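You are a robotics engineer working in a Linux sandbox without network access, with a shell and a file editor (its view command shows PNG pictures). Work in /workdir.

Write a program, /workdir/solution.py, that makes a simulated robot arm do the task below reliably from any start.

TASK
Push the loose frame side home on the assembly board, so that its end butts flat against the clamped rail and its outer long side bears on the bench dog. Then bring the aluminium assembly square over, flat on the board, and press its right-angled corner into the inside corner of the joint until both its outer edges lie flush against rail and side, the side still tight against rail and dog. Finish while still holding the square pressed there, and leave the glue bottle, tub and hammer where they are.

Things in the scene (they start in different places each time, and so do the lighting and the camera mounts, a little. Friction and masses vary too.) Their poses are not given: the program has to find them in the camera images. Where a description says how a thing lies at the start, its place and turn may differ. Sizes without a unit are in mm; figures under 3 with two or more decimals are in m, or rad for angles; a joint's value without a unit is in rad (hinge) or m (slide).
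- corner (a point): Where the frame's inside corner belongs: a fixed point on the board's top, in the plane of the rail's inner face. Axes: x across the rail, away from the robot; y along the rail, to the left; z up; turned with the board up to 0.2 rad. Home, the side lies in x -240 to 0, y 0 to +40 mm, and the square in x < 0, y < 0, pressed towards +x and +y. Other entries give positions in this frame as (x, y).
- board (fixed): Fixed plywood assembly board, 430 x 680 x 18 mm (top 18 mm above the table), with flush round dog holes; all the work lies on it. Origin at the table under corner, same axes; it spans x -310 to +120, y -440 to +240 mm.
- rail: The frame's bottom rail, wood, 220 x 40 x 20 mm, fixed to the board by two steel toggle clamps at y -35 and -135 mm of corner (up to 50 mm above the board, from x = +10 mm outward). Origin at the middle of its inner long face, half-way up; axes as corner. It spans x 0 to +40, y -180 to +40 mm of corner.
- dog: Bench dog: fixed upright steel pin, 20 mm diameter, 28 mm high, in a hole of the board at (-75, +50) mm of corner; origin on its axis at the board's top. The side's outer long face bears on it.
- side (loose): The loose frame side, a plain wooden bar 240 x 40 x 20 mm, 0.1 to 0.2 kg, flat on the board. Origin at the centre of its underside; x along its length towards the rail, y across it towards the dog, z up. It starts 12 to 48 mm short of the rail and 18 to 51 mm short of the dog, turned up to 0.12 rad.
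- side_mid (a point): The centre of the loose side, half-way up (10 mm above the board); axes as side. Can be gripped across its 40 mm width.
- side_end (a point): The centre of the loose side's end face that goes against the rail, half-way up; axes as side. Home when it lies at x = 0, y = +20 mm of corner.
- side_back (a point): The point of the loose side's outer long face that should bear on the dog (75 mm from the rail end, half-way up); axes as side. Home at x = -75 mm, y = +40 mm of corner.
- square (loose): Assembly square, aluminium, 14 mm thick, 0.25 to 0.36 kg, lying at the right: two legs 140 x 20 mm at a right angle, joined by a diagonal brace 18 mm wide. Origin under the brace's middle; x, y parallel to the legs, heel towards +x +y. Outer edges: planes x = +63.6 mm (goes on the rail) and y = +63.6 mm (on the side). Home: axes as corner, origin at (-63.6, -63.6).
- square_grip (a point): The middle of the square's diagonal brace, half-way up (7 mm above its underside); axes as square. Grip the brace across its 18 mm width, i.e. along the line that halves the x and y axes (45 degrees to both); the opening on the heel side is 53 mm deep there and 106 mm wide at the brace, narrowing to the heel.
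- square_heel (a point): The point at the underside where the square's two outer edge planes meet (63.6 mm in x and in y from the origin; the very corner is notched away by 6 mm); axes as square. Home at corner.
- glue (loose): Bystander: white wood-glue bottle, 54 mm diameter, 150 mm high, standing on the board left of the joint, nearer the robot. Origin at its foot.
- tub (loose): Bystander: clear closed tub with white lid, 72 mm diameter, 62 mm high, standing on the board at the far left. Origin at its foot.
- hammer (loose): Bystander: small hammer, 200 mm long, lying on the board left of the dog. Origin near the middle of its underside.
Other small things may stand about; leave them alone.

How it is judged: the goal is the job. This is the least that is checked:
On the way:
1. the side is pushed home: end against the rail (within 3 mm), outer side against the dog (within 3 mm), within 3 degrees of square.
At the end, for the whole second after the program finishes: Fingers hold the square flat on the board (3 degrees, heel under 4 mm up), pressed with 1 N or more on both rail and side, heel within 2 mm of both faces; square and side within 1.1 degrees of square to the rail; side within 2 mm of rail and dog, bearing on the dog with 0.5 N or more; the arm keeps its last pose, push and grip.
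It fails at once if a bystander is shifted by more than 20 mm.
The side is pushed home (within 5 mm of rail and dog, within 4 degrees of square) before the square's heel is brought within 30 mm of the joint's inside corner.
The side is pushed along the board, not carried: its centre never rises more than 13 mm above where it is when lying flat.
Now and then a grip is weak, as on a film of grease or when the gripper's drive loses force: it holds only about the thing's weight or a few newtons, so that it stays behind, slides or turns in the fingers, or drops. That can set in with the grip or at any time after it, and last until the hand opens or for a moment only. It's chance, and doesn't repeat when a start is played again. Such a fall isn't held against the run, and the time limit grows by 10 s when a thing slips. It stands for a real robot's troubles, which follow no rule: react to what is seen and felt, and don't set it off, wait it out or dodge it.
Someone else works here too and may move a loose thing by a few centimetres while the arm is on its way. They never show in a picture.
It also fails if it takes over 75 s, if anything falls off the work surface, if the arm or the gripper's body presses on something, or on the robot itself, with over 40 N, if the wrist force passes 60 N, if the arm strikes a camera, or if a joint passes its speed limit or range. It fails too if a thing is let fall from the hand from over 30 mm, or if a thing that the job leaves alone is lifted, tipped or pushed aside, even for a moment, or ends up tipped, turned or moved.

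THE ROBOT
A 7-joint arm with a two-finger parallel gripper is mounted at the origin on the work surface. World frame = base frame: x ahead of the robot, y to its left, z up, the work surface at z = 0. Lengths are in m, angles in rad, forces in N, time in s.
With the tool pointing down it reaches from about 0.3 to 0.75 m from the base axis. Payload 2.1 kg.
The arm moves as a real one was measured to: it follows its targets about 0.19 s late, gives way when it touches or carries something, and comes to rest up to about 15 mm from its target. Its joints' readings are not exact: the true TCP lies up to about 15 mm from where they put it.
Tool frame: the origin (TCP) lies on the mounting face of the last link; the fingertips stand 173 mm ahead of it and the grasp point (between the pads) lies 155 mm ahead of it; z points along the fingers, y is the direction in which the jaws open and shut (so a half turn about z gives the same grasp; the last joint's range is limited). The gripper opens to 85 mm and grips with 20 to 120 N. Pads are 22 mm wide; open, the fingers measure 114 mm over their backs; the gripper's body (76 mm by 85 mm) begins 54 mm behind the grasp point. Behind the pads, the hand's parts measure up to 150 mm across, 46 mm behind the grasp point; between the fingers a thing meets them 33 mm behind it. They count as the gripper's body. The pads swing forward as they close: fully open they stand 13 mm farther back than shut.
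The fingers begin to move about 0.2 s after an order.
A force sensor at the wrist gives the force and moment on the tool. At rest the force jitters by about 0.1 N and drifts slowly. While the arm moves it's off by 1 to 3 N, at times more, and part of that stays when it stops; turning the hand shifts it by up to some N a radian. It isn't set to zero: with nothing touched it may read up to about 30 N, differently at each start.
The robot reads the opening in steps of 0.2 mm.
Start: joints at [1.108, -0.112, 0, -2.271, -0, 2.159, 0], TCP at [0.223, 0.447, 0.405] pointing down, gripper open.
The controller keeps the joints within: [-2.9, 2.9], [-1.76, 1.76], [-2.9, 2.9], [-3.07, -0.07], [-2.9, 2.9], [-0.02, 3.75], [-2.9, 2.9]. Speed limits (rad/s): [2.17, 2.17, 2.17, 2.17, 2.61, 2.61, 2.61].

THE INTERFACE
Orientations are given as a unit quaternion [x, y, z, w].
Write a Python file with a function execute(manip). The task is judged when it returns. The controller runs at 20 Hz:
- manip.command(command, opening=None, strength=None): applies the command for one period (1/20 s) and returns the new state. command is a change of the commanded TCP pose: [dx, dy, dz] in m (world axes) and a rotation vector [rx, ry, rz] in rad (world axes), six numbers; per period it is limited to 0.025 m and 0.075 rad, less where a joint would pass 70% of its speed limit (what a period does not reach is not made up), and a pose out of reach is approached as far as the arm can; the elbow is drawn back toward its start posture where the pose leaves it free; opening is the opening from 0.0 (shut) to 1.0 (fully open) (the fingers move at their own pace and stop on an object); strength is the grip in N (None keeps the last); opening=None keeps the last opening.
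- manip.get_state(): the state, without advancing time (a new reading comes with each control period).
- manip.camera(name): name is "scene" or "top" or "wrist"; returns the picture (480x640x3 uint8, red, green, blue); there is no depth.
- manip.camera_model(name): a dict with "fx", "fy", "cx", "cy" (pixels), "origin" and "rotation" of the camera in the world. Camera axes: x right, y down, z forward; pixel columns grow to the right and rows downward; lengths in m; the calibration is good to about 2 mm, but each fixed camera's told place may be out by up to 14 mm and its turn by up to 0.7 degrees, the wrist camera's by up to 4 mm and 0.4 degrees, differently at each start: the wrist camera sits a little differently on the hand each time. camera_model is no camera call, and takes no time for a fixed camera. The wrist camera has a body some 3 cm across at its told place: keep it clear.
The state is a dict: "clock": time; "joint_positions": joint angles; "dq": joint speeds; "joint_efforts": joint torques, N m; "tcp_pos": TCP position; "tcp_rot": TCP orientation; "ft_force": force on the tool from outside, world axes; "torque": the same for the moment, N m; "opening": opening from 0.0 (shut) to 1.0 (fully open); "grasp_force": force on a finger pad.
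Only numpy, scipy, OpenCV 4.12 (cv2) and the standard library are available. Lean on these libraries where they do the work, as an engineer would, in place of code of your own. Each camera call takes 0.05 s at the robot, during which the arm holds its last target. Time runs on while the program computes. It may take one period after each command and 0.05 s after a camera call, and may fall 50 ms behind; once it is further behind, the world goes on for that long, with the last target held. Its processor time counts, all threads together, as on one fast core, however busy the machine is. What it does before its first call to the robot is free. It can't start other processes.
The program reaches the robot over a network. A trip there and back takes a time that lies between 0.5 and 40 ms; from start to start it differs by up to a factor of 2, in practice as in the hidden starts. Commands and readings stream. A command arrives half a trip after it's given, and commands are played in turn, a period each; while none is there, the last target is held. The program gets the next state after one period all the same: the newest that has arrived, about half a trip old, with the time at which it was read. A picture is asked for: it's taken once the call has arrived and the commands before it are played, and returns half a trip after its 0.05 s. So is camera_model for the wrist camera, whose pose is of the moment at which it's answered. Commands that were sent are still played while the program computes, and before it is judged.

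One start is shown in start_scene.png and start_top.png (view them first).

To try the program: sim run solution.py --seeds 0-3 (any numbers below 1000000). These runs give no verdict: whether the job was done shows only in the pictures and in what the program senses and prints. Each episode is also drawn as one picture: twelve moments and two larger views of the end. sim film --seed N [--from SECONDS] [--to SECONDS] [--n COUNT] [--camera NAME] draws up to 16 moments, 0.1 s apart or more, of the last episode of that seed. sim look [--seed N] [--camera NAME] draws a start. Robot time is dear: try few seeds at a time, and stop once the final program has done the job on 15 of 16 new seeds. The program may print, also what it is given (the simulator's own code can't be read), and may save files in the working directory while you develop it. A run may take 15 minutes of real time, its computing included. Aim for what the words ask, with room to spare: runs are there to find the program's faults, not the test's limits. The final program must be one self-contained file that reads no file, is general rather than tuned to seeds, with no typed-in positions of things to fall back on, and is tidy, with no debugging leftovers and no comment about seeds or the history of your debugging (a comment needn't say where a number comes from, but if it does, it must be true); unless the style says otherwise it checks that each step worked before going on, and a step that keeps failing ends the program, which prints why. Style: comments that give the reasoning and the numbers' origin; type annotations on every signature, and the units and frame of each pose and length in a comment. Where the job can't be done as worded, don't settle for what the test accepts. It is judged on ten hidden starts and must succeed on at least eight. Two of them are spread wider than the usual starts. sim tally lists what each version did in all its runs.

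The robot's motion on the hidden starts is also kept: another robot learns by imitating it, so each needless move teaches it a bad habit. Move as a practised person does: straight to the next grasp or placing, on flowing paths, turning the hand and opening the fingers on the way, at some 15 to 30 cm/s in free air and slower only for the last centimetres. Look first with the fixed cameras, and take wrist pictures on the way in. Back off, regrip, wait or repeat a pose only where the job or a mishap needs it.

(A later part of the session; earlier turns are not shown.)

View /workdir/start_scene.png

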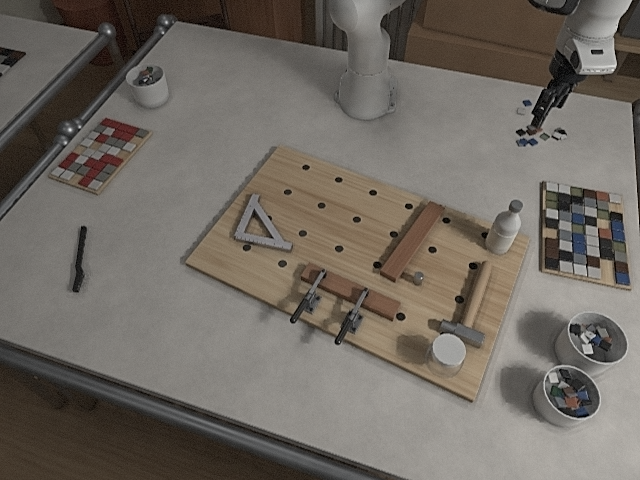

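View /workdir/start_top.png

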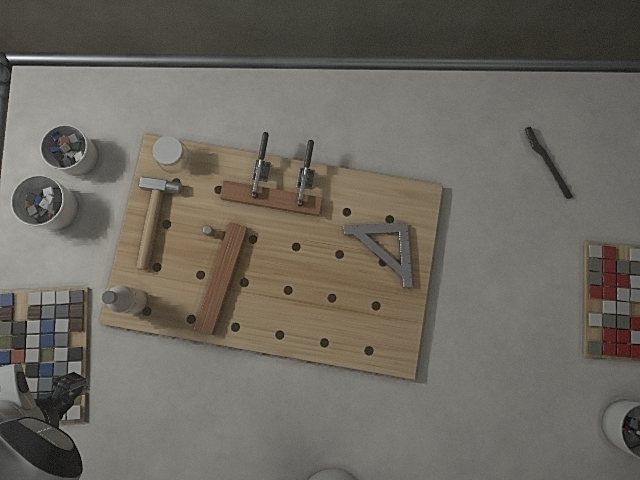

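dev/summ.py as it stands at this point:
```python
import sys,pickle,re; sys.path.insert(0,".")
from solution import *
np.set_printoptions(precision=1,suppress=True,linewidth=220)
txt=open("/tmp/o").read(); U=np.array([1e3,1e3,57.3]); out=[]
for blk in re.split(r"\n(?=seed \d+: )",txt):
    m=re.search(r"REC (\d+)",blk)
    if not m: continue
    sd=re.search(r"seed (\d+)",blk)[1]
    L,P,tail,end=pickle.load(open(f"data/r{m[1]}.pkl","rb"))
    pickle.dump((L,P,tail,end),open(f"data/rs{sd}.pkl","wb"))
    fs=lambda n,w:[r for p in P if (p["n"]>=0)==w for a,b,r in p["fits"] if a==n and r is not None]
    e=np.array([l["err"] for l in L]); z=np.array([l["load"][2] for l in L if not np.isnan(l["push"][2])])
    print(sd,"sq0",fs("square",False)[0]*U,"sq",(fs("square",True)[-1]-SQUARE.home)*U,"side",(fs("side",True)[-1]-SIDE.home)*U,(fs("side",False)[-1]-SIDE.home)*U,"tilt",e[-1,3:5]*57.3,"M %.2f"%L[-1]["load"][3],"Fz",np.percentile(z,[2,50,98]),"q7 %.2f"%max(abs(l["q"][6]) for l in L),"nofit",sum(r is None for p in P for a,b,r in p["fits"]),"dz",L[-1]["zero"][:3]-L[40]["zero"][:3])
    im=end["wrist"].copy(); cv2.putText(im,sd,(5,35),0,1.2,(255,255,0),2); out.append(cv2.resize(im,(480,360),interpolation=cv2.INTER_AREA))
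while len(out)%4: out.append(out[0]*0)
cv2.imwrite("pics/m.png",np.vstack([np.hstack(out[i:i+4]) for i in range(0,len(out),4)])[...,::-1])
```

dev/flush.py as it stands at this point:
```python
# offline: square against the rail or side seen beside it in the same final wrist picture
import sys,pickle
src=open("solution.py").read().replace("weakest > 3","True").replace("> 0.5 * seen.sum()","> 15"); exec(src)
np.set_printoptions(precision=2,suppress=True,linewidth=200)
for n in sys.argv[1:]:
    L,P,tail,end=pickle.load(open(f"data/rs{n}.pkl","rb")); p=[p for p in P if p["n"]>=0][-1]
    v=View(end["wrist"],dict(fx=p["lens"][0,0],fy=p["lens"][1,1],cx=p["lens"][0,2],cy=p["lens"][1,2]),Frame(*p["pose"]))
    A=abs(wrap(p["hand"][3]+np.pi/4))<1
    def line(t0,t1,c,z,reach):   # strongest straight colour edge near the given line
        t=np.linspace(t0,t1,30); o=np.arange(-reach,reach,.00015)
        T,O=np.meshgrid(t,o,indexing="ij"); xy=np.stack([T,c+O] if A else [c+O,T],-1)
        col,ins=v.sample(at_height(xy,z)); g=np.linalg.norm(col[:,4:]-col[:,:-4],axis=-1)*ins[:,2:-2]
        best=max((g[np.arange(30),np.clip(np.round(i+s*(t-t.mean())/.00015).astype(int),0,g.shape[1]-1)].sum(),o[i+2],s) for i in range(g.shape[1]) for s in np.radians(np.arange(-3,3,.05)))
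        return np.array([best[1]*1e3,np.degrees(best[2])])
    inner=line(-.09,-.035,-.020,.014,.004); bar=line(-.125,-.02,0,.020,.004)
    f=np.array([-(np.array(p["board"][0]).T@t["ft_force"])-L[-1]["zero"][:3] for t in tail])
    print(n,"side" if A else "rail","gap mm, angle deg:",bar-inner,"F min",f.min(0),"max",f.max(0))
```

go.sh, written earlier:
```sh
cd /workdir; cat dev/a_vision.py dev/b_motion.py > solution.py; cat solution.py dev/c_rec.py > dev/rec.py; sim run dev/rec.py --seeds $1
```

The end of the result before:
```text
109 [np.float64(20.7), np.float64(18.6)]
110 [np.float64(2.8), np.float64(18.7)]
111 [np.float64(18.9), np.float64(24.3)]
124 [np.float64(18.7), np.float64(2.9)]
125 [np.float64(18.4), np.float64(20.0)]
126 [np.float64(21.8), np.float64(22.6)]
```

```bash
cd /workdir; bash dev/go.sh 110,124 | tee /tmp/o; python3 dev/summ.py; python3 dev/show.py s124 2 12 3 | cut -c1-150; sim tally | tail -2; sim film --seed 124 --from 2.5 --to 10.5 --n 16
```

```text
seed 110: ran (23.7 s, 0.06 s of it while the program computed)
  peaks (forces smoothed over 0.04 s; joint_speed as a share of its limit): {'wrist_N': 14.1, 'joint_speed': 0.41}
  printed:
    Done: the square is held with 6.3 N towards the rail, 8.1 N towards the side, 2.8 N down.
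    reach(si)@0.3 close(si)@5.0 slide(si)@5.6 press_home(si)@8.5 reach(sq)@10.5 close(sq)@13.7 slide(sq)@14.4 press_home(sq)@18.2
    REC 62721 F after 1s [0.2 0.1 0. ] gf 80.86456248931427
seed 124: ran (28.57 s, 0.06 s of it while the program computed)
  peaks (forces smoothed over 0.04 s; joint_speed as a share of its limit): {'wrist_N': 15.92, 'joint_speed': 0.55}
  printed:
    5.8 s: the grip on the side gave way
    20.0 s: the grip on the square gave way
    Done: the square is held with 7.3 N towards the rail, 7.7 N towards the side, 3.6 N down.
    reach(si)@0.2 close(si)@4.5 slide(si)@5.1 recover(si)@5.8 reach(si)@8.0 close(si)@10.8 slide(si)@11.3 press_home(si)@14.0 reach(sq)@15.8 close(sq)@19.2 slide(sq)@19.8 recover(sq)@20.0 reach(sq)@20.4 close(sq)@20.4 slide(sq)@21.1 press_home(sq)@23.4
    REC 8053 F after 1s [ 0.6 -0.3 -0.4] gf 80.86137180682272
seed 110 drawn, picture: /workdir/pics/film_64_110.png
seed 124 drawn, picture: /workdir/pics/film_64_124.png
2 run
110 sq0 [-120.9 -230.4 -153.5] sq [-0.1  1.2  0.5] side [-1.3 -1.1 -0.3] [0.9 0.3 2.7] tilt [ 0.  -0.8] M -0.11 Fz [-6.4 -3.9  1.1] q7 2.39 nofit 0 dz [0.8 0.4 0.7]
124 sq0 [-134.4 -252.1   96. ] sq [ 1.  -1.1 -0.4] side [-2.1 -1.5 -0.1] [ 2.5 -0.1  1.1] tilt [ 0.2 -0.9] M -0.02 Fz [-7.5 -3.9  0.4] q7 1.30 nofit 2 dz [ 1.6  1.3 -0.2]
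2.03 [-177.5  129.4  214.3    6.3] e [ 8.7  4.6 -2.3] [-0.6 -0.5 -0.7] F [-0.6 -0.5 -0.6] 0.01 w58.0 g0 q7 0.34 z [ 3.  -6.8  2.4]
2.27 [-160.8  108.   210.2    2.1] e [ 5.9  2.5 -0.4] [-0.2 -0.5  0.2] F [0.5 0.1 0.8] 0.03 w58.0 g0 q7 0.36 z [ 2.6 -7.2  2.1]
2.42 [-156.5  100.6  206.5    1.1] e [ 4.6  2.8 -0.3] [-0.1 -0.6  0.2] F [ 0.8  0.2 -0.6] 0.00 w58.0 g0 q7 0.36 z [ 3.  -7.1  2.3]
2.58 [-152.5  100.   193.9    0.7] e [ 1.1  0.6 -4.4] [-0.2 -0.1  0.2] F [-0.8 -0.1 -1. ] -0.00 w58.0 g0 q7 0.36 z [ 3.4 -6.9  1.8]
2.81 [-156.    98.3  144.3    0.9] e [-0.3  1.8 -1.7] [0.2 0.2 0.5] F [ 1.4 -0.7  1.6] -0.01 w58.0 g0 q7 0.36 z [ 3.2 -7.3  2.6]
2.96 [-156.6   97.6  123.     1. ] e [ 1.9  3.8 -0.1] [ 0.9 -0.2  0.5] F [-0.5  0.4 -1.4] 0.00 w58.0 g0 q7 0.36 z [ 3.8 -7.9  3.3]
3.11 [-153.8   98.5  101.8    0.7] e [-1.6  3.1 -4.8] [0.8 0.4 0.6] F [0.  2.  0.9] 0.02 w58.0 g0 q7 0.36 z [ 3.6 -7.9  2.6]
3.34 [-158.6   96.8   63.2    0.7] e [ 1.7  2.1 -1.2] [0.6 0.2 0.6] F [ 0.9  0.4 -0.1] 0.00 w58.0 g0 q7 0.35 z [ 3.9 -6.9  2.7]
3.49 [-157.7   97.4   50.7    0.8] e [2.4 2.3 0.5] [ 0.7 -0.1  0.5] F [-0.9 -1.1 -0.1] -0.00 w58.0 g0 q7 0.34 z [ 3.7 -6.9  2.6]
3.73 [-155.9   98.1   36.6    1. ] e [ 0.9  1.8 -1.3] [0.3 0.1 0.4] F [ 0.3  0.3 -0.1] 0.00 w58.0 g0 q7 0.32 z [ 3.6 -7.4  2.4]
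3.88 [-156.6   98.2   30.7    1. ] e [1.9 2.  0.2] [ 0.3 -0.1  0.3] F [-0.1 -0.1 -0. ] 0.00 w58.0 g0 q7 0.32 z [ 3.8 -7.2  2.5]
4.03 [-156.2   99.4   26.4    1.1] e [1.3 1.3 0.2] [0.2 0.  0.3] F [-0.6 -0.3 -0.7] -0.00 w58.0 g0 q7 0.32 z [ 3.8 -7.2  2.5]
4.18 [-156.6  100.2   20.8    1.2] e [ 0.8  0.6 -0.4] [0.1 0.1 0.2] F [-0.3 -0.5  0.2] 0.00 w58.0 g0 q7 0.32 z [ 3.8 -7.2  2.5]
4.33 [-157.1  100.3   14.4    1.2] e [ 1.   0.6 -0.3] [0.1 0.  0.2] F [0.  0.3 0.3] 0.00 w58.0 g0 q7 0.31 z [ 3.8 -7.2  2.5]
4.48 [-157.   100.2    9.     1.2] e [1.2 0.7 0.1] [ 0.1 -0.   0.1] F [-0.9  0.4  0.4] -0.00 w58.0 g0 q7 0.31 z [ 3.8 -7.2  2.5]
4.63 [-156.4  100.4    6.1    1.2] e [0.8 0.6 0.4] [ 0.1 -0.1  0.1] F [-0.2 -0.2 -0.1] 0.00 w58.0 g0 q7 0.31 z [ 3.8 -7.2  2.5]
4.78 [-155.8  100.9    5.7    1.2] e [0.2 0.1 0.5] [ 0.  -0.1  0.1] F [-0.4 -0.1  0.7] 0.00 w56.5 g0 q7 0.31 z [ 3.8 -7.2  2.5]
4.93 [-154.9  101.6    6.8    1.2] e [-0.1 -0.4  0.7] [-0.1 -0.1  0.1] F [-1.1 -0.8 -0. ] -0.08 w38.3 g62 q7 0.31 z [ 3.8 -7.2  2.5]
5.17 [-154.5  101.1    6.6    1.2] e [-1. -1.  0.] [-0.2  0.   0.1] F [-0.3  0.3 -1.8] -0.01 w38.3 g63 q7 0.31 z [ 3.8 -7.2  2.5]
5.32 [-154.6  101.1    6.3    1.2] e [-0.8 -1.   0. ] [-0.2 -0.   0.2] F [-0.2 -0.4 -0.3] 0.04 w39.3 g16 q7 0.31 z [ 3.8 -7.2  2.5]
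5.47 [-154.7  100.8    6.1    2.3] e [-2.  -1.9  0. ] [-0.2 -0.1  0.1] F [-0.6 -0.9 -2.4] 0.08 w39.3 g16 q7 0.29 z [ 3.8 -7.2  2.5]
5.62 [-157.4   97.7    3.2    5.1] e [-5.3 -4.1  0. ] [-0.4 -0.   0. ] F [-2.  -0.7 -1.7] 0.02 w39.5 g16 q7 0.24 z [ 3.8 -7.2  2.5]
5.77 [-165.4   90.1   -0.5    9.3] e [-6.6 -5.   0. ] [-0.4 -0.2  0.4] F [-3.  -1.7 -1.7] -0.02 w39.7 g4 q7 0.16 z [ 3.8 -7.2  2.5]
5.92 [-176.5   79.5   -0.6   14.3] e [7.4 7.1 0.2] [-0.5  0.  -3.4] F [-0.4  0.6 -4.2] -0.11 w39.5 g13 q7 0.06 z [ 3.8 -7.2  2.5]
6.07 [-176.4   79.2    0.    14.6] e [13.3 12.6 -0. ] [-0.4 -0.1 -5.5] F [ 2.2 -0.1  0.4] -0.09 w47.8 g0 q7 0.06 z [ 3.8 -7.2  2.5]
6.30 [-162.8   90.     0.    13.4] e [-1.5  1.4 -1.4] [-0.8  0.9 -4.2] F [-0.6 -1.   0.1] -0.02 w58.0 g0 q7 0.09 z [ 3.9 -7.2  2.6]
6.45 [-164.    90.9   -2.    13. ] e [-1.8 -0.7  2.3] [-0.7  0.7 -3.9] F [-0.7  0.3  0.4] -0.02 w58.0 g0 q7 0.10 z [ 3.9 -7.2  2.6]
6.60 [-165.3   91.     3.8   12. ] e [-0.3 -0.8  8.6] [-0.5  0.3 -3. ] F [-1.1 -0.3  1.9] -0.03 w58.0 g0 q7 0.13 z [ 3.9 -7.2  2.6]
6.75 [-162.6   92.6   28.    11.2] e [-1.3 -1.8 12.3] [-0.2 -0.4 -2.1] F [-1.5 -0.6  0. ] -0.01 w58.0 g0 q7 0.15 z [ 3.9 -7.2  2.6]
6.90 [-159.7   94.    60.7   10.3] e [-5.3 -3.7  7.5] [-0.3 -0.2 -1.2] F [-0.5 -0.3 -1.7] 0.01 w58.0 g0 q7 0.17 z [ 3.9 -7.2  2.6]
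7.14 [-162.4   94.2   92.5    8.7] e [-4.  -3.2  2.3] [-0.5  0.2  0.3] F [-1.  -0.1 -0.4] 0.00 w58.0 g0 q7 0.20 z [ 3.9 -7.2  2.6]
7.29 [-164.    93.4   95.8    8.5] e [-2.1 -2.3  2.9] [-0.4  0.3  0.7] F [-0.4 -0.3  0.6] 0.01 w58.0 g0 q7 0.21 z [ 3.9 -7.2  2.6]
7.44 [-166.7   92.2  100.2    8.6] e [ 0.1 -1.3  5.1] [-0.2 -0.   0.7] F [-0.2 -0.2  1.4] 0.00 w58.0 g0 q7 0.21 z [ 3.9 -7.2  2.6]
7.59 [-166.7   91.6  120.6    8.6] e [ 1.8 -0.2  6.2] [ 0.  -0.6  0.6] F [ 0.1 -0.1  0.1] 0.01 w58.0 g0 q7 0.21 z [ 3.9 -7.2  2.6]
7.74 [-163.7   92.1  151.9    8.6] e [-1.1 -0.6  2.2] [-0.1 -0.4  0.6] F [-1.3 -0.1  1. ] 0.00 w58.0 g0 q7 0.21 z [ 3.9 -7.2  2.6]
7.89 [-164.9   91.8  175.7    8.7] e [-1.6 -0.6 -0.2] [-0.3  0.1  0.6] F [-0.5 -0.3 -2. ] 0.01 w58.0 g0 q7 0.21 z [ 3.9 -7.2  2.6]
8.21 [-169.4   93.1  189.7    9. ] e [ 2.4 -0.1  1.4] [-0.3  0.4  0.4] F [-0.5  0.   0.9] 0.01 w58.0 g0 q7 0.21 z [ 3.8 -7.4  2.4]
8.36 [-170.    91.8  189.5    9.8] e [ 2.  -0.6  0.4] [-0.1  0.4  0.6] F [ 0.2 -0.1 -0.1] 0.00 w58.0 g0 q7 0.20 z [ 3.4 -7.5  2.8]
8.60 [-175.8   83.1  179.1   13.6] e [-0.2 -3.3 -4.8] [ 0.3 -0.3  0.9] F [-0.5 -0.  -0.7] -0.02 w58.0 g0 q7 0.12 z [ 2.9 -7.7  2.4]
8.75 [-179.8   79.3  165.9   14.3] e [ 3.6 -1.1 -7. ] [ 0.5 -0.9  1.7] F [0.9 1.1 0.2] -0.00 w58.0 g0 q7 0.11 z [ 3.3 -7.3  2.5]
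8.90 [-178.3   79.5  142.7   14.9] e [ 2.2 -1.3 -8.8] [ 0.2 -0.   1. ] F [ 0.3  0.2 -0.5] 0.00 w58.0 g0 q7 0.09 z [ 3.5 -6.6  2.7]
9.13 [-180.8   76.6   91.6   14.4] e [ 4.  1. -5.] [ 0.3 -0.1  0.2] F [0.4 1.1 0.9] 0.01 w58.0 g0 q7 0.09 z [ 3.  -6.5  2.8]
9.28 [-179.2   76.5   73.5   14.4] e [ 4.5  2.1 -4. ] [ 0.5 -0.6  0.1] F [ 0.6  0.2 -0.5] -0.00 w58.0 g0 q7 0.09 z [ 3.  -6.4  2.7]
9.52 [-174.9   76.3   51.6   14.4] e [-0.2  1.5 -5.3] [0.4 0.  0.2] F [-0.1 -1.5  0.3] 0.00 w58.0 g0 q7 0.09 z [ 3.2 -6.4  2.3]
9.67 [-176.3   75.8   40.    14.5] e [ 1.2  2.1 -1.7] [ 0.5 -0.2  0.1] F [ 0.3  0.1 -0. ] -0.01 w58.0 g0 q7 0.09 z [ 3.4 -6.9  2.8]
9.82 [-175.8   76.    34.9   14.6] e [ 1.   2.3 -0.7] [ 0.5 -0.2  0.1] F [-0.2  0.   0.1] 0.02 w58.0 g0 q7 0.09 z [ 3.4 -7.   2.9]
10.06 [-175.3   76.2   33.2   14.7] e [-0.5  2.5 -1.2] [ 0.5 -0.1 -0. ] F [ 0.1 -0.4 -0.7] -0.00 w58.0 g0 q7 0.09 z [ 3.4 -7.2  2.9]
10.21 [-174.9   77.    30.7   14.8] e [-1.   1.9 -1.6] [ 0.4  0.1 -0.1] F [ 0.4  0.1 -0.6] 0.00 w58.0 g0 q7 0.09 z [ 3.3 -7.   2.2]
10.36 [-175.5   77.4   24.1   14.9] e [-0.7  1.4 -1.4] [ 0.4  0.2 -0.2] F [-0.  -0.1  0.3] -0.00 w58.0 g0 q7 0.09 z [ 3.3 -7.   2.2]
10.51 [-176.2   77.2   16.6   14.9] e [ 0.2  1.5 -0.6] [ 0.4  0.1 -0.2] F [ 0.2 -0.   0.5] -0.00 w58.0 g0 q7 0.09 z [ 3.3 -7.   2.2]
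10.66 [-176.6   77.    10.6   14.8] e [ 0.7  1.8 -0.2] [ 0.4  0.1 -0.2] F [ 0.8 -0.2  0.8] 0.00 w58.0 g0 q7 0.09 z [ 3.3 -7.   2.2]
10.81 [-177.1   77.1    6.8   14.8] e [1.1 1.8 0.1] [ 0.3  0.  -0.2] F [0.1 0.1 0.7] -0.00 w58.0 g0 q7 0.09 z [ 3.3 -7.   2.2]
10.96 [-177.3   77.4    5.7   14.7] e [1.5 1.5 0.5] [ 0.3 -0.  -0.1] F [-0.  -0.4  0.4] -0.00 w58.0 g0 q7 0.09 z [ 3.3 -7.   2.2]
11.11 [-177.2   77.8    5.8   14.7] e [1.4 1.1 0.6] [ 0.2 -0.  -0.1] F [-0.5 -0.8  0.3] 0.08 w42.4 g0 q7 0.08 z [ 3.3 -7.   2.2]
11.26 [-175.9   78.5    6.8   14.7] e [-0.1  0.3 -0.3] [ 0.   0.2 -0.1] F [ 0.3 -0.3  1.7] 0.00 w38.3 g62 q7 0.08 z [ 3.3 -7.   2.2]
11.49 [-176.3   78.5    6.2   14.7] e [0.4 0.4 0. ] [ 0.1  0.1 -0.1] F [ 0.6  0.1 -1.9] 0.03 w38.3 g63 q7 0.08 z [ 3.3 -7.   2.2]
11.64 [-176.3   78.4    6.2   15.1] e [-0.1  0.   0. ] [ 0.   0.1 -0. ] F [ 0.1 -0.6 -2. ] 0.08 w38.3 g63 q7 0.08 z [ 3.3 -7.   2.2]
11.79 [-176.2   77.7    6.1   16.8] e [-3.4 -1.6  0. ] [-0.   0.1 -0.2] F [-0.6 -1.6 -5.2] 0.13 w38.3 g63 q7 0.04 z [ 3.3 -7.   2.2]
11.94 [-179.3   75.     6.1   19.4] e [-9.  -4.4  0. ] [-0.2  0.4  0. ] F [-1.6 -0.9 -6.2] 0.05 w38.3 g63 q7 -0.01 z [ 3.3 -7.   2.2]
pic 0.11 n=-1 [0. 0. 0. 0.] [('side', array([-164.7,   99.4,    0.4])), ('square', array([-134.4, -252.1,   96. ]))] 
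pic 0.19 n=-1 [0. 0. 0. 0.] [] 
pic 1.78 n=6 [-206.   168.5  212.3   15.3] [('side', array([-164.7,   99.8,    0.8]))] (array([611.8, 132.8,  23. ]), array([-0.2, -0.6,  6.2]))
pic 2.23 n=7 [-166.2  119.4  212.5    3.8] [('side', array([-165.5,  100.7,    1.3]))] (array([608.5, 128.2,  23.6]), array([-0.4, -0.6,  6. ]))
pic 2.71 n=7 [-152.3  100.2  179.3    0.8] [('side', array([-165.8,  100.5,    1.3]))] (array([608.1, 127. ,  24.9]), array([-0.4, -0.6,  5.9]))
pic 3.19 n=3 [-154.3   97.    98.6    0.7] [('side', array([-165.8,  100.6,    1.3]))] (array([608. , 128.2,  24. ]), array([-0.5, -0.6,  5.8]))
pic 3.68 n=1 [-155.6   97.6   43.2    0.9] [('side', array([-165.8,  100.6,    1.3]))] (array([606.8, 129. ,  23.3]), array([-0.5, -0.6,  5.8]))
pic 5.12 n=1 [-154.3  101.1    6.9    1.2] [('side', array([-164.3,  100.5,    1.5]))] (array([606.3, 129.8,  22.9]), array([-0.5, -0.6,  5.8]))
pic 6.20 n=0 [-170.8   83.2    0.9   14. ] [('side', None)] (array([606.3, 129.8,  22.9]), array([-0.5, -0.6,  5.8]))
pic 7.09 n=3 [-160.8   95.    82.6    9.3] [('side', None)] (array([607. , 128.7,  21.8]), array([-0.6, -0.6,  5.9]))
pic 7.97 n=4 [-166.4   93.3  177.5    8.8] [('side', array([-185.7,   76.9,   15.1]))] (array([608.1, 126.8,  22.4]), array([-0.6, -0.7,  5.8]))
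pic 8.06 n=6 [-168.4   93.2  184.2    8.9] [('side', array([-185.6,   76.9,   15.1]))] (array([608.3, 126.9,  22.5]), array([-0.6, -0.6,  5.8]))
pic 8.55 n=7 [-171.3   88.2  186.1   12.3] [('side', array([-185.7,   76.7,   15. ]))] (array([607.6, 126.1,  23.4]), array([-0.6, -0.6,  5.6]))
pic 9.03 n=4 [-178.8   78.   125.3   14.5] [('side', array([-185.6,   76.5,   14.8]))] (array([607.9, 128.8,  25.1]), array([-0.6, -0.6,  6. ]))
pic 9.47 n=2 [-175.2   76.1   63.    14.3] [('side', array([-185.6,   76.4,   14.7]))] (array([606.8, 130.3,  23.8]), array([-0.6, -0.6,  6.2]))
pic 9.91 n=2 [-175.7   75.6   35.    14.6] [('side', array([-185.5,   76.3,   14.6]))] (array([606.7, 130.8,  23.1]), array([-0.6, -0.6,  6.2]))
pic 11.34 n=0 [-176.    78.5    6.7   14.7] [('side', array([-185.6,   75.7,   14.9]))] (array([606.7, 130.8,  23.1]), array([-0.6, -0.6,  6.2]))
pic 12.72 n=1 [-207.1   36.3    6.2   16.4] [('side', array([-216.6,   33.2,   16.7]))] (array([606. , 131.8,  22.7]), array([-0.5, -0.6,  6.2]))
pic 14.02 n=1 [-147.5    7.7    6.3   -1. ] [('side', array([-157.5,    7.6,   -0.7]))] (array([604. , 129.6,  22.1]), array([-0.6, -0.5,  6.2]))
pic 15.40 n=1 [-112.1   18.8    5.9   -0.4] [('side', array([-122.1,   18.5,   -0.1]))] (array([605.7, 130.2,  22.6]), array([-0.6, -0.6,  6.2]))
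pic 17.33 n=6 [-125.9 -170.    97.1   35.4] [('square', array([-134.5, -252.4,   95.8]))] (array([604.7, 125.5,  19.3]), array([-0.8, -0.4,  5.6]))
pic 17.77 n=2 [-137.2 -230.6   91.6   48.6] [('square', array([-134.3, -252.6,   95.7]))] (array([604. , 123.5,  18.9]), array([-0.9, -0.4,  5.7]))
pic 18.21 n=1 [-138.2 -253.7   47.7   51.6] [('square', array([-134.8, -252.8,   95.9]))] (array([603.5, 123.4,  18.6]), array([-0.9, -0.4,  5.7]))
pic 19.79 n=1 [-134.6 -254.     3.9   51.1] [('square', array([-133.8, -252.8,   96.1]))] (array([603.2, 124.5,  18.6]), array([-0.9, -0.4,  5.7]))
pic 19.88 n=-1 [0. 0. 0. 0.] [('side', array([-117.4,   19.7,    0.3]))] 
pic 20.42 n=1 [-134.4 -253.3    3.5   51.1] [('square', array([-133.9, -252.8,   96.2]))] (array([603.2, 124.5,  18.6]), array([-0.9, -0.4,  5.7]))
pic 21.05 n=1 [-133.2 -252.3    3.9   51.3] [('square', array([-133.6, -252.6,   96.4]))] (array([603.2, 124.6,  18.6]), array([-0.9, -0.4,  5.7]))
pic 21.14 n=-1 [0. 0. 0. 0.] [('side', array([-117.3,   19.7,    0.2]))] 
pic 22.52 n=2 [-117.6 -210.9    4.3   -1.6] [('square', array([-118. , -210.6,   43.9]))] (array([598.1, 126.7,  18.1]), array([-1. , -0.4,  7. ]))
pic 23.36 n=1 [ -94.6 -114.1    6.3  -42.6] [('square', array([ -95. , -113.5,    2.6]))] (array([601.5, 127.9,  17.9]), array([-1. , -0.4,  7. ]))
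pic 25.95 n=1 [-62.4 -65.    8.2 -45.6] [('square', array([-62.6, -64.7,  -0.4]))] (array([602.9, 129.7,  17. ]), array([-1. , -0.4,  7. ]))
pic 26.03 n=-1 [0. 0. 0. 0.] [('side', array([-117.5,   19.9,    1.1]))] 
version 10, dev/rec.py: 2 runs, on seeds 110,124; peak wrist force 16 N, highest fall 0 mm, largest shift of a thing to be left alone 0 mm
The program as it stands hasn't run.
picture: /workdir/pics/part_0_124.png
```

View /workdir/pics/part_0_124.png

```bash
cd /workdir; python3 dev/show.py s110 5 10.5 2 | cut -c1-150 | grep -v pic; python3 dev/flush.py 110 124; python3 dev/show.py s110 >/dev/null
```

View /workdir/pics/m.png

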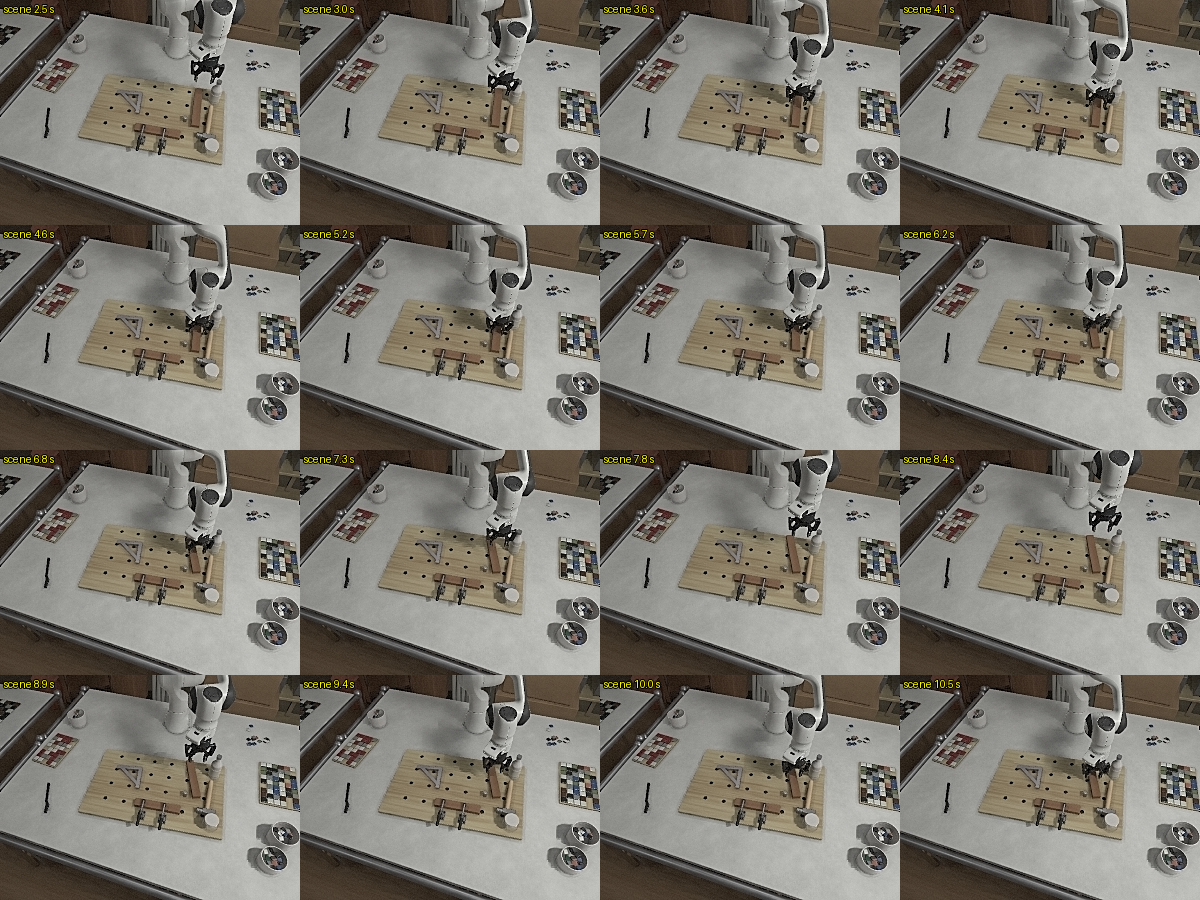

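```text
5.08 [-148.6  100.4    5.9    2.8] e [1.3 0.5 0.9] [ 0.  -0.1  0.1] F [-0.4  0.   0.3] 0.01 w58.0 g0 q7 0.15 z [5.  1.6 1.2]
5.18 [-148.8  100.4    5.     2.8] e [1.6 0.6 1.2] [ 0.  -0.1  0.1] F [-0.  -0.  -0.1] 0.00 w58.0 g0 q7 0.15 z [5.  1.6 1.2]
5.28 [-148.3  100.8    5.2    2.8] e [1.4 0.4 1.2] [-0.  -0.1  0.1] F [-0.4 -0.2 -0.2] 0.02 w50.9 g0 q7 0.15 z [5.  1.6 1.2]
5.38 [-147.2  101.2    6.2    2.8] e [ 0.7 -0.   1. ] [-0.1 -0.1  0.1] F [-2.  -0.1 -1. ] 0.12 w38.3 g62 q7 0.15 z [5.  1.6 1.2]
5.48 [-146.3  101.4    6.6    2.8] e [-1.  -0.4 -0.1] [-0.2  0.1  0.1] F [0.4 0.5 1.3] 0.01 w38.3 g62 q7 0.15 z [5.  1.6 1.2]
5.67 [-146.7  100.7    6.     2.7] e [-0.5 -0.5  0. ] [-0.2  0.   0.1] F [ 1.   0.9 -5.4] -0.04 w38.3 g63 q7 0.15 z [5.  1.6 1.2]
5.78 [-146.7  100.7    6.     2.8] e [-0.6 -0.5  0. ] [-0.3  0.   0.2] F [ 1.8  1.1 -6. ] 0.02 w38.3 g63 q7 0.15 z [5.  1.6 1.2]
5.88 [-146.7  100.7    6.     3. ] e [-1.1 -0.9  0. ] [-0.3  0.   0.3] F [ 0.4 -0.3 -5.3] 0.13 w38.3 g63 q7 0.15 z [5.  1.6 1.2]
5.97 [-146.7  100.5    6.     4. ] e [-3.  -2.1  0. ] [-0.3  0.   0.4] F [ 0.1 -1.1 -4.4] 0.13 w38.3 g63 q7 0.13 z [5.  1.6 1.2]
6.08 [-147.7   99.1    6.     5.9] e [-6.4 -4.1  0. ] [-0.4  0.   0.4] F [-1.  -1.9 -4.9] 0.12 w38.3 g63 q7 0.10 z [5.  1.6 1.2]
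6.17 [-151.6   95.6    6.     8.3] e [-10.  -6.   0.] [-0.5  0.2  0.5] F [-2.3 -2.5 -5. ] 0.08 w38.3 g63 q7 0.05 z [5.  1.6 1.2]
6.28 [-159.2   89.6    5.9   11.3] e [-11.7  -6.5   0. ] [-0.5  0.3  0.6] F [-2.4 -2.3 -5.4] 0.05 w38.3 g63 q7 -0.01 z [5.  1.6 1.2]
6.38 [-169.2   82.2    5.8   14.5] e [-11.   -5.6   0. ] [-0.4  0.3  0.8] F [-0.2 -0.1 -6.2] 0.03 w38.3 g63 q7 -0.07 z [5.  1.6 1.2]
6.47 [-179.3   74.7    5.8   17.7] e [-9.4 -4.2  0. ] [-0.3  0.2  0.9] F [-2.  -1.9 -5.8] 0.02 w38.3 g63 q7 -0.13 z [5.  1.6 1.2]
6.58 [-188.1   68.1    5.8   20.6] e [-8.  -2.9  0. ] [-0.3  0.   1. ] F [-2.5  0.2 -2.9] -0.00 w38.3 g63 q7 -0.18 z [5.  1.6 1.2]
6.67 [-195.2   62.5    5.7   22.8] e [-7. -2.  0.] [-0.2 -0.1  0.9] F [-1.4 -0.8 -2.6] -0.02 w38.3 g63 q7 -0.23 z [5.  1.6 1.2]
6.78 [-200.7   57.4    5.7   23.5] e [-6.  -1.5  0. ] [-0.2 -0.1  0.8] F [-1.  -1.2 -2.9] -0.05 w38.3 g63 q7 -0.25 z [5.  1.6 1.2]
6.88 [-204.5   52.7    5.7   23. ] e [-4.9 -1.5  0. ] [-0.2 -0.1  0.6] F [-0.6 -1.6 -3.7] -0.05 w38.3 g63 q7 -0.25 z [5.  1.6 1.2]
7.07 [-208.2   40.8    6.8   19.3] e [-2.6 -1.8  0. ] [-0.2 -0.1 -1.5] F [-0.7 -1.2 -2.5] -0.04 w38.3 g63 q7 -0.21 z [5.  1.6 1.2]
7.17 [-209.6   35.2    6.7   17.3] e [-1.6 -0.8  0. ] [-0.2 -0.1 -2.2] F [-1.  -1.2 -3.2] -0.09 w38.3 g63 q7 -0.19 z [5.  1.6 1.2]
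7.27 [-210.4   30.6    6.7   14.3] e [-1.  -0.7  0. ] [-0.2 -0.1 -2.6] F [-0.9 -0.1 -4.2] -0.08 w38.3 g63 q7 -0.15 z [5.  1.6 1.2]
7.37 [-211.2   24.9    6.6   10.8] e [-1.1 -0.9  0. ] [-0.1 -0.1 -2. ] F [-0.6 -1.2 -3.8] -0.06 w38.3 g63 q7 -0.10 z [5.  1.6 1.2]
7.47 [-212.4   18.4    6.6    7.6] e [-1.3 -0.7  0. ] [-0.1 -0.1 -1.5] F [-0.6 -1.6 -2.3] -0.05 w38.3 g63 q7 -0.06 z [5.  1.6 1.2]
7.57 [-213.9   12.     6.6    4.9] e [-1.1 -0.2  0. ] [-0.1 -0.1 -1.6] F [-0.2 -0.7 -4. ] -0.03 w38.3 g63 q7 -0.03 z [5.  1.6 1.2]
7.67 [-214.6    7.2    6.5    2.7] e [-0.1  0.2  0. ] [-0.1 -0.1 -1.7] F [ 0.3 -0.4 -3.7] -0.04 w38.3 g63 q7 -0.00 z [5.  1.6 1.2]
7.77 [-214.3    4.6    6.6    1.2] e [1.8 0.4 0. ] [-0.1 -0.1 -1.6] F [ 0.2 -0.1 -0.1] -0.01 w38.3 g62 q7 0.02 z [5.  1.6 1.2]
7.87 [-212.9    3.     6.7    0.3] e [6.  0.8 0. ] [-0.1 -0.1 -1.3] F [-0.  -0.9  1.5] 0.00 w38.3 g62 q7 0.03 z [5.  1.6 1.2]
7.97 [-206.     2.     7.5   -0. ] e [9.8 2.2 0. ] [-0.   0.1 -0.9] F [0.6 0.1 1.2] 0.00 w38.3 g62 q7 0.03 z [5.  1.6 1.2]
8.07 [-192.9    1.6    8.6   -0.1] e [9.4 3.9 0. ] [ 0.1  0.6 -0.5] F [-0.4  0.4  0.1] 0.02 w38.3 g62 q7 0.03 z [5.  1.6 1.2]
8.17 [-178.8    2.1    8.7   -0. ] e [6.2 4.9 0. ] [ 0.2  1.2 -0.2] F [-0.7 -0.4 -0.7] 0.01 w38.3 g62 q7 0.03 z [5.  1.6 1.2]
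8.27 [-167.3    3.3    7.7    0.1] e [5.4 5.1 0. ] [ 0.3  1.2 -0.2] F [ 0.7 -0.4 -0.3] -0.01 w38.3 g62 q7 0.03 z [5.  1.6 1.2]
8.37 [-157.     4.5    6.6    0.2] e [6.7 4.6 0. ] [ 0.4  0.8 -0.2] F [ 4.1  0.4 -8.8] -0.04 w38.3 g64 q7 0.04 z [5.  1.6 1.2]
8.57 [-135.4    7.4    6.6    0.2] e [5.6 3.6 0. ] [ 0.5  0.5 -0.3] F [ 1.2  0.6 -6.6] -0.02 w38.3 g63 q7 0.04 z [5.9 1.5 1.2]
8.67 [-129.3    7.7    6.6    0.2] e [3.5 3.4 0. ] [ 0.5  0.5 -0.3] F [-0.1  0.8 -5.1] -0.02 w38.3 g63 q7 0.04 z [6.3 1.6 1.2]
8.77 [-125.3    8.4    6.6    0.1] e [3.  3.3 0. ] [ 0.4  0.5 -0.3] F [ 0.2  0.2 -3.5] -0.00 w38.3 g63 q7 0.04 z [6.4 1.9 1.2]
8.87 [-121.2    9.7    6.6    0.2] e [3.1 3.2 0. ] [ 0.4  0.4 -0.2] F [-0.4  0.2 -2.9] -0.00 w38.3 g63 q7 0.04 z [6.6 2.1 1.2]
8.97 [-116.9   11.7    6.5    0.1] e [0. 0. 0.] [ 0.3  0.3 -0.2] F [-0.2  0.  -3.2] 0.00 w38.3 g63 q7 0.04 z [6.5 2.2 1.2]
9.07 [-113.4   14.     6.5    0.1] e [0. 0. 0.] [ 0.3  0.3 -0.2] F [-0.1  0.9 -3.2] 0.00 w38.3 g63 q7 0.04 z [6.5 2.2 1.2]
9.17 [-111.4   15.9    6.6    0. ] e [0. 0. 0.] [ 0.3  0.3 -0.2] F [ 0.8  1.3 -2. ] 0.07 w38.3 g62 q7 0.05 z [6.5 2.2 1.2]
9.27 [-111.5   16.5    6.6   -0.1] e [0. 0. 0.] [ 0.2 -0.1  0. ] F [ 2.4  2.4 -5. ] 0.05 w38.3 g63 q7 0.05 z [6.5 2.2 1.2]
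9.37 [-111.5   17.3    6.6   -0.2] e [0. 0. 0.] [ 0.2 -0.3  0.1] F [ 3.5  2.8 -5.5] 0.08 w38.3 g63 q7 0.05 z [6.5 2.2 1.2]
9.47 [-111.4   18.6    6.6   -0.2] e [0. 0. 0.] [ 0.2 -0.4  0.2] F [ 3.   2.4 -4.8] 0.09 w38.3 g63 q7 0.06 z [6.5 2.2 1.2]
9.57 [-111.4   19.4    6.6   -0.3] e [0. 0. 0.] [ 0.2 -0.4  0.2] F [ 3.5  3.8 -4.9] 0.06 w38.3 g63 q7 0.06 z [6.5 2.2 1.2]
9.67 [-111.4   19.5    6.6   -0.3] e [0. 0. 0.] [ 0.2 -0.4  0.2] F [ 3.6  4.2 -4.3] 0.02 w38.3 g63 q7 0.06 z [6.5 2.2 1.2]
9.77 [-111.4   19.5    6.6   -0.3] e [0. 0. 0.] [ 0.1 -0.4  0.2] F [ 3.7  4.7 -4.2] 0.00 w38.3 g63 q7 0.06 z [6.5 2.2 1.2]
9.87 [-111.4   19.5    6.6   -0.3] e [0. 0. 0.] [ 0.1 -0.4  0.2] F [ 3.5  5.  -3.9] -0.01 w38.3 g63 q7 0.06 z [6.5 2.2 1.2]
9.97 [-111.4   19.5    6.6   -0.3] e [0. 0. 0.] [ 0.1 -0.4  0.2] F [ 4.2  5.3 -4. ] -0.03 w38.3 g63 q7 0.06 z [6.5 2.2 1.2]
10.17 [-111.3   19.5    4.4   -0.4] e [0. 0. 0.] [ 0.1 -0.4 -0. ] F [ 4.8  5.1 -4.6] -0.07 w38.3 g63 q7 0.06 z [6.5 2.2 1.2]
10.27 [-111.3   19.4    4.4   -0.4] e [-0.  0.  0.] [ 0.1 -0.4  0. ] F [ 5.   3.8 -4.9] -0.08 w38.3 g63 q7 0.06 z [6.5 2.2 1.2]
10.37 [-111.4   19.3    4.4   -0.4] e [0.  0.1 0. ] [ 0.  -0.4  0. ] F [ 3.1  1.7 -1.9] -0.09 w38.9 g42 q7 0.06 z [6.5 2.2 1.2]
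10.47 [-111.5   19.7    3.8   -0.4] e [0.1 0.1 0.4] [-0.  -0.5  0.1] F [-1.4 -0.4 -0.1] 0.04 w52.6 g0 q7 0.06 z [6.5 2.2 1.2]
110 rail gap mm, angle deg: [-0.6   0.35] F min [ 6.09  7.91 -2.98] max [ 6.57  8.26 -2.49]
124 side gap mm, angle deg: [ 0.9 -0.2] F min [ 6.7   7.66 -3.69] max [ 7.41  8.11 -3.05]
```

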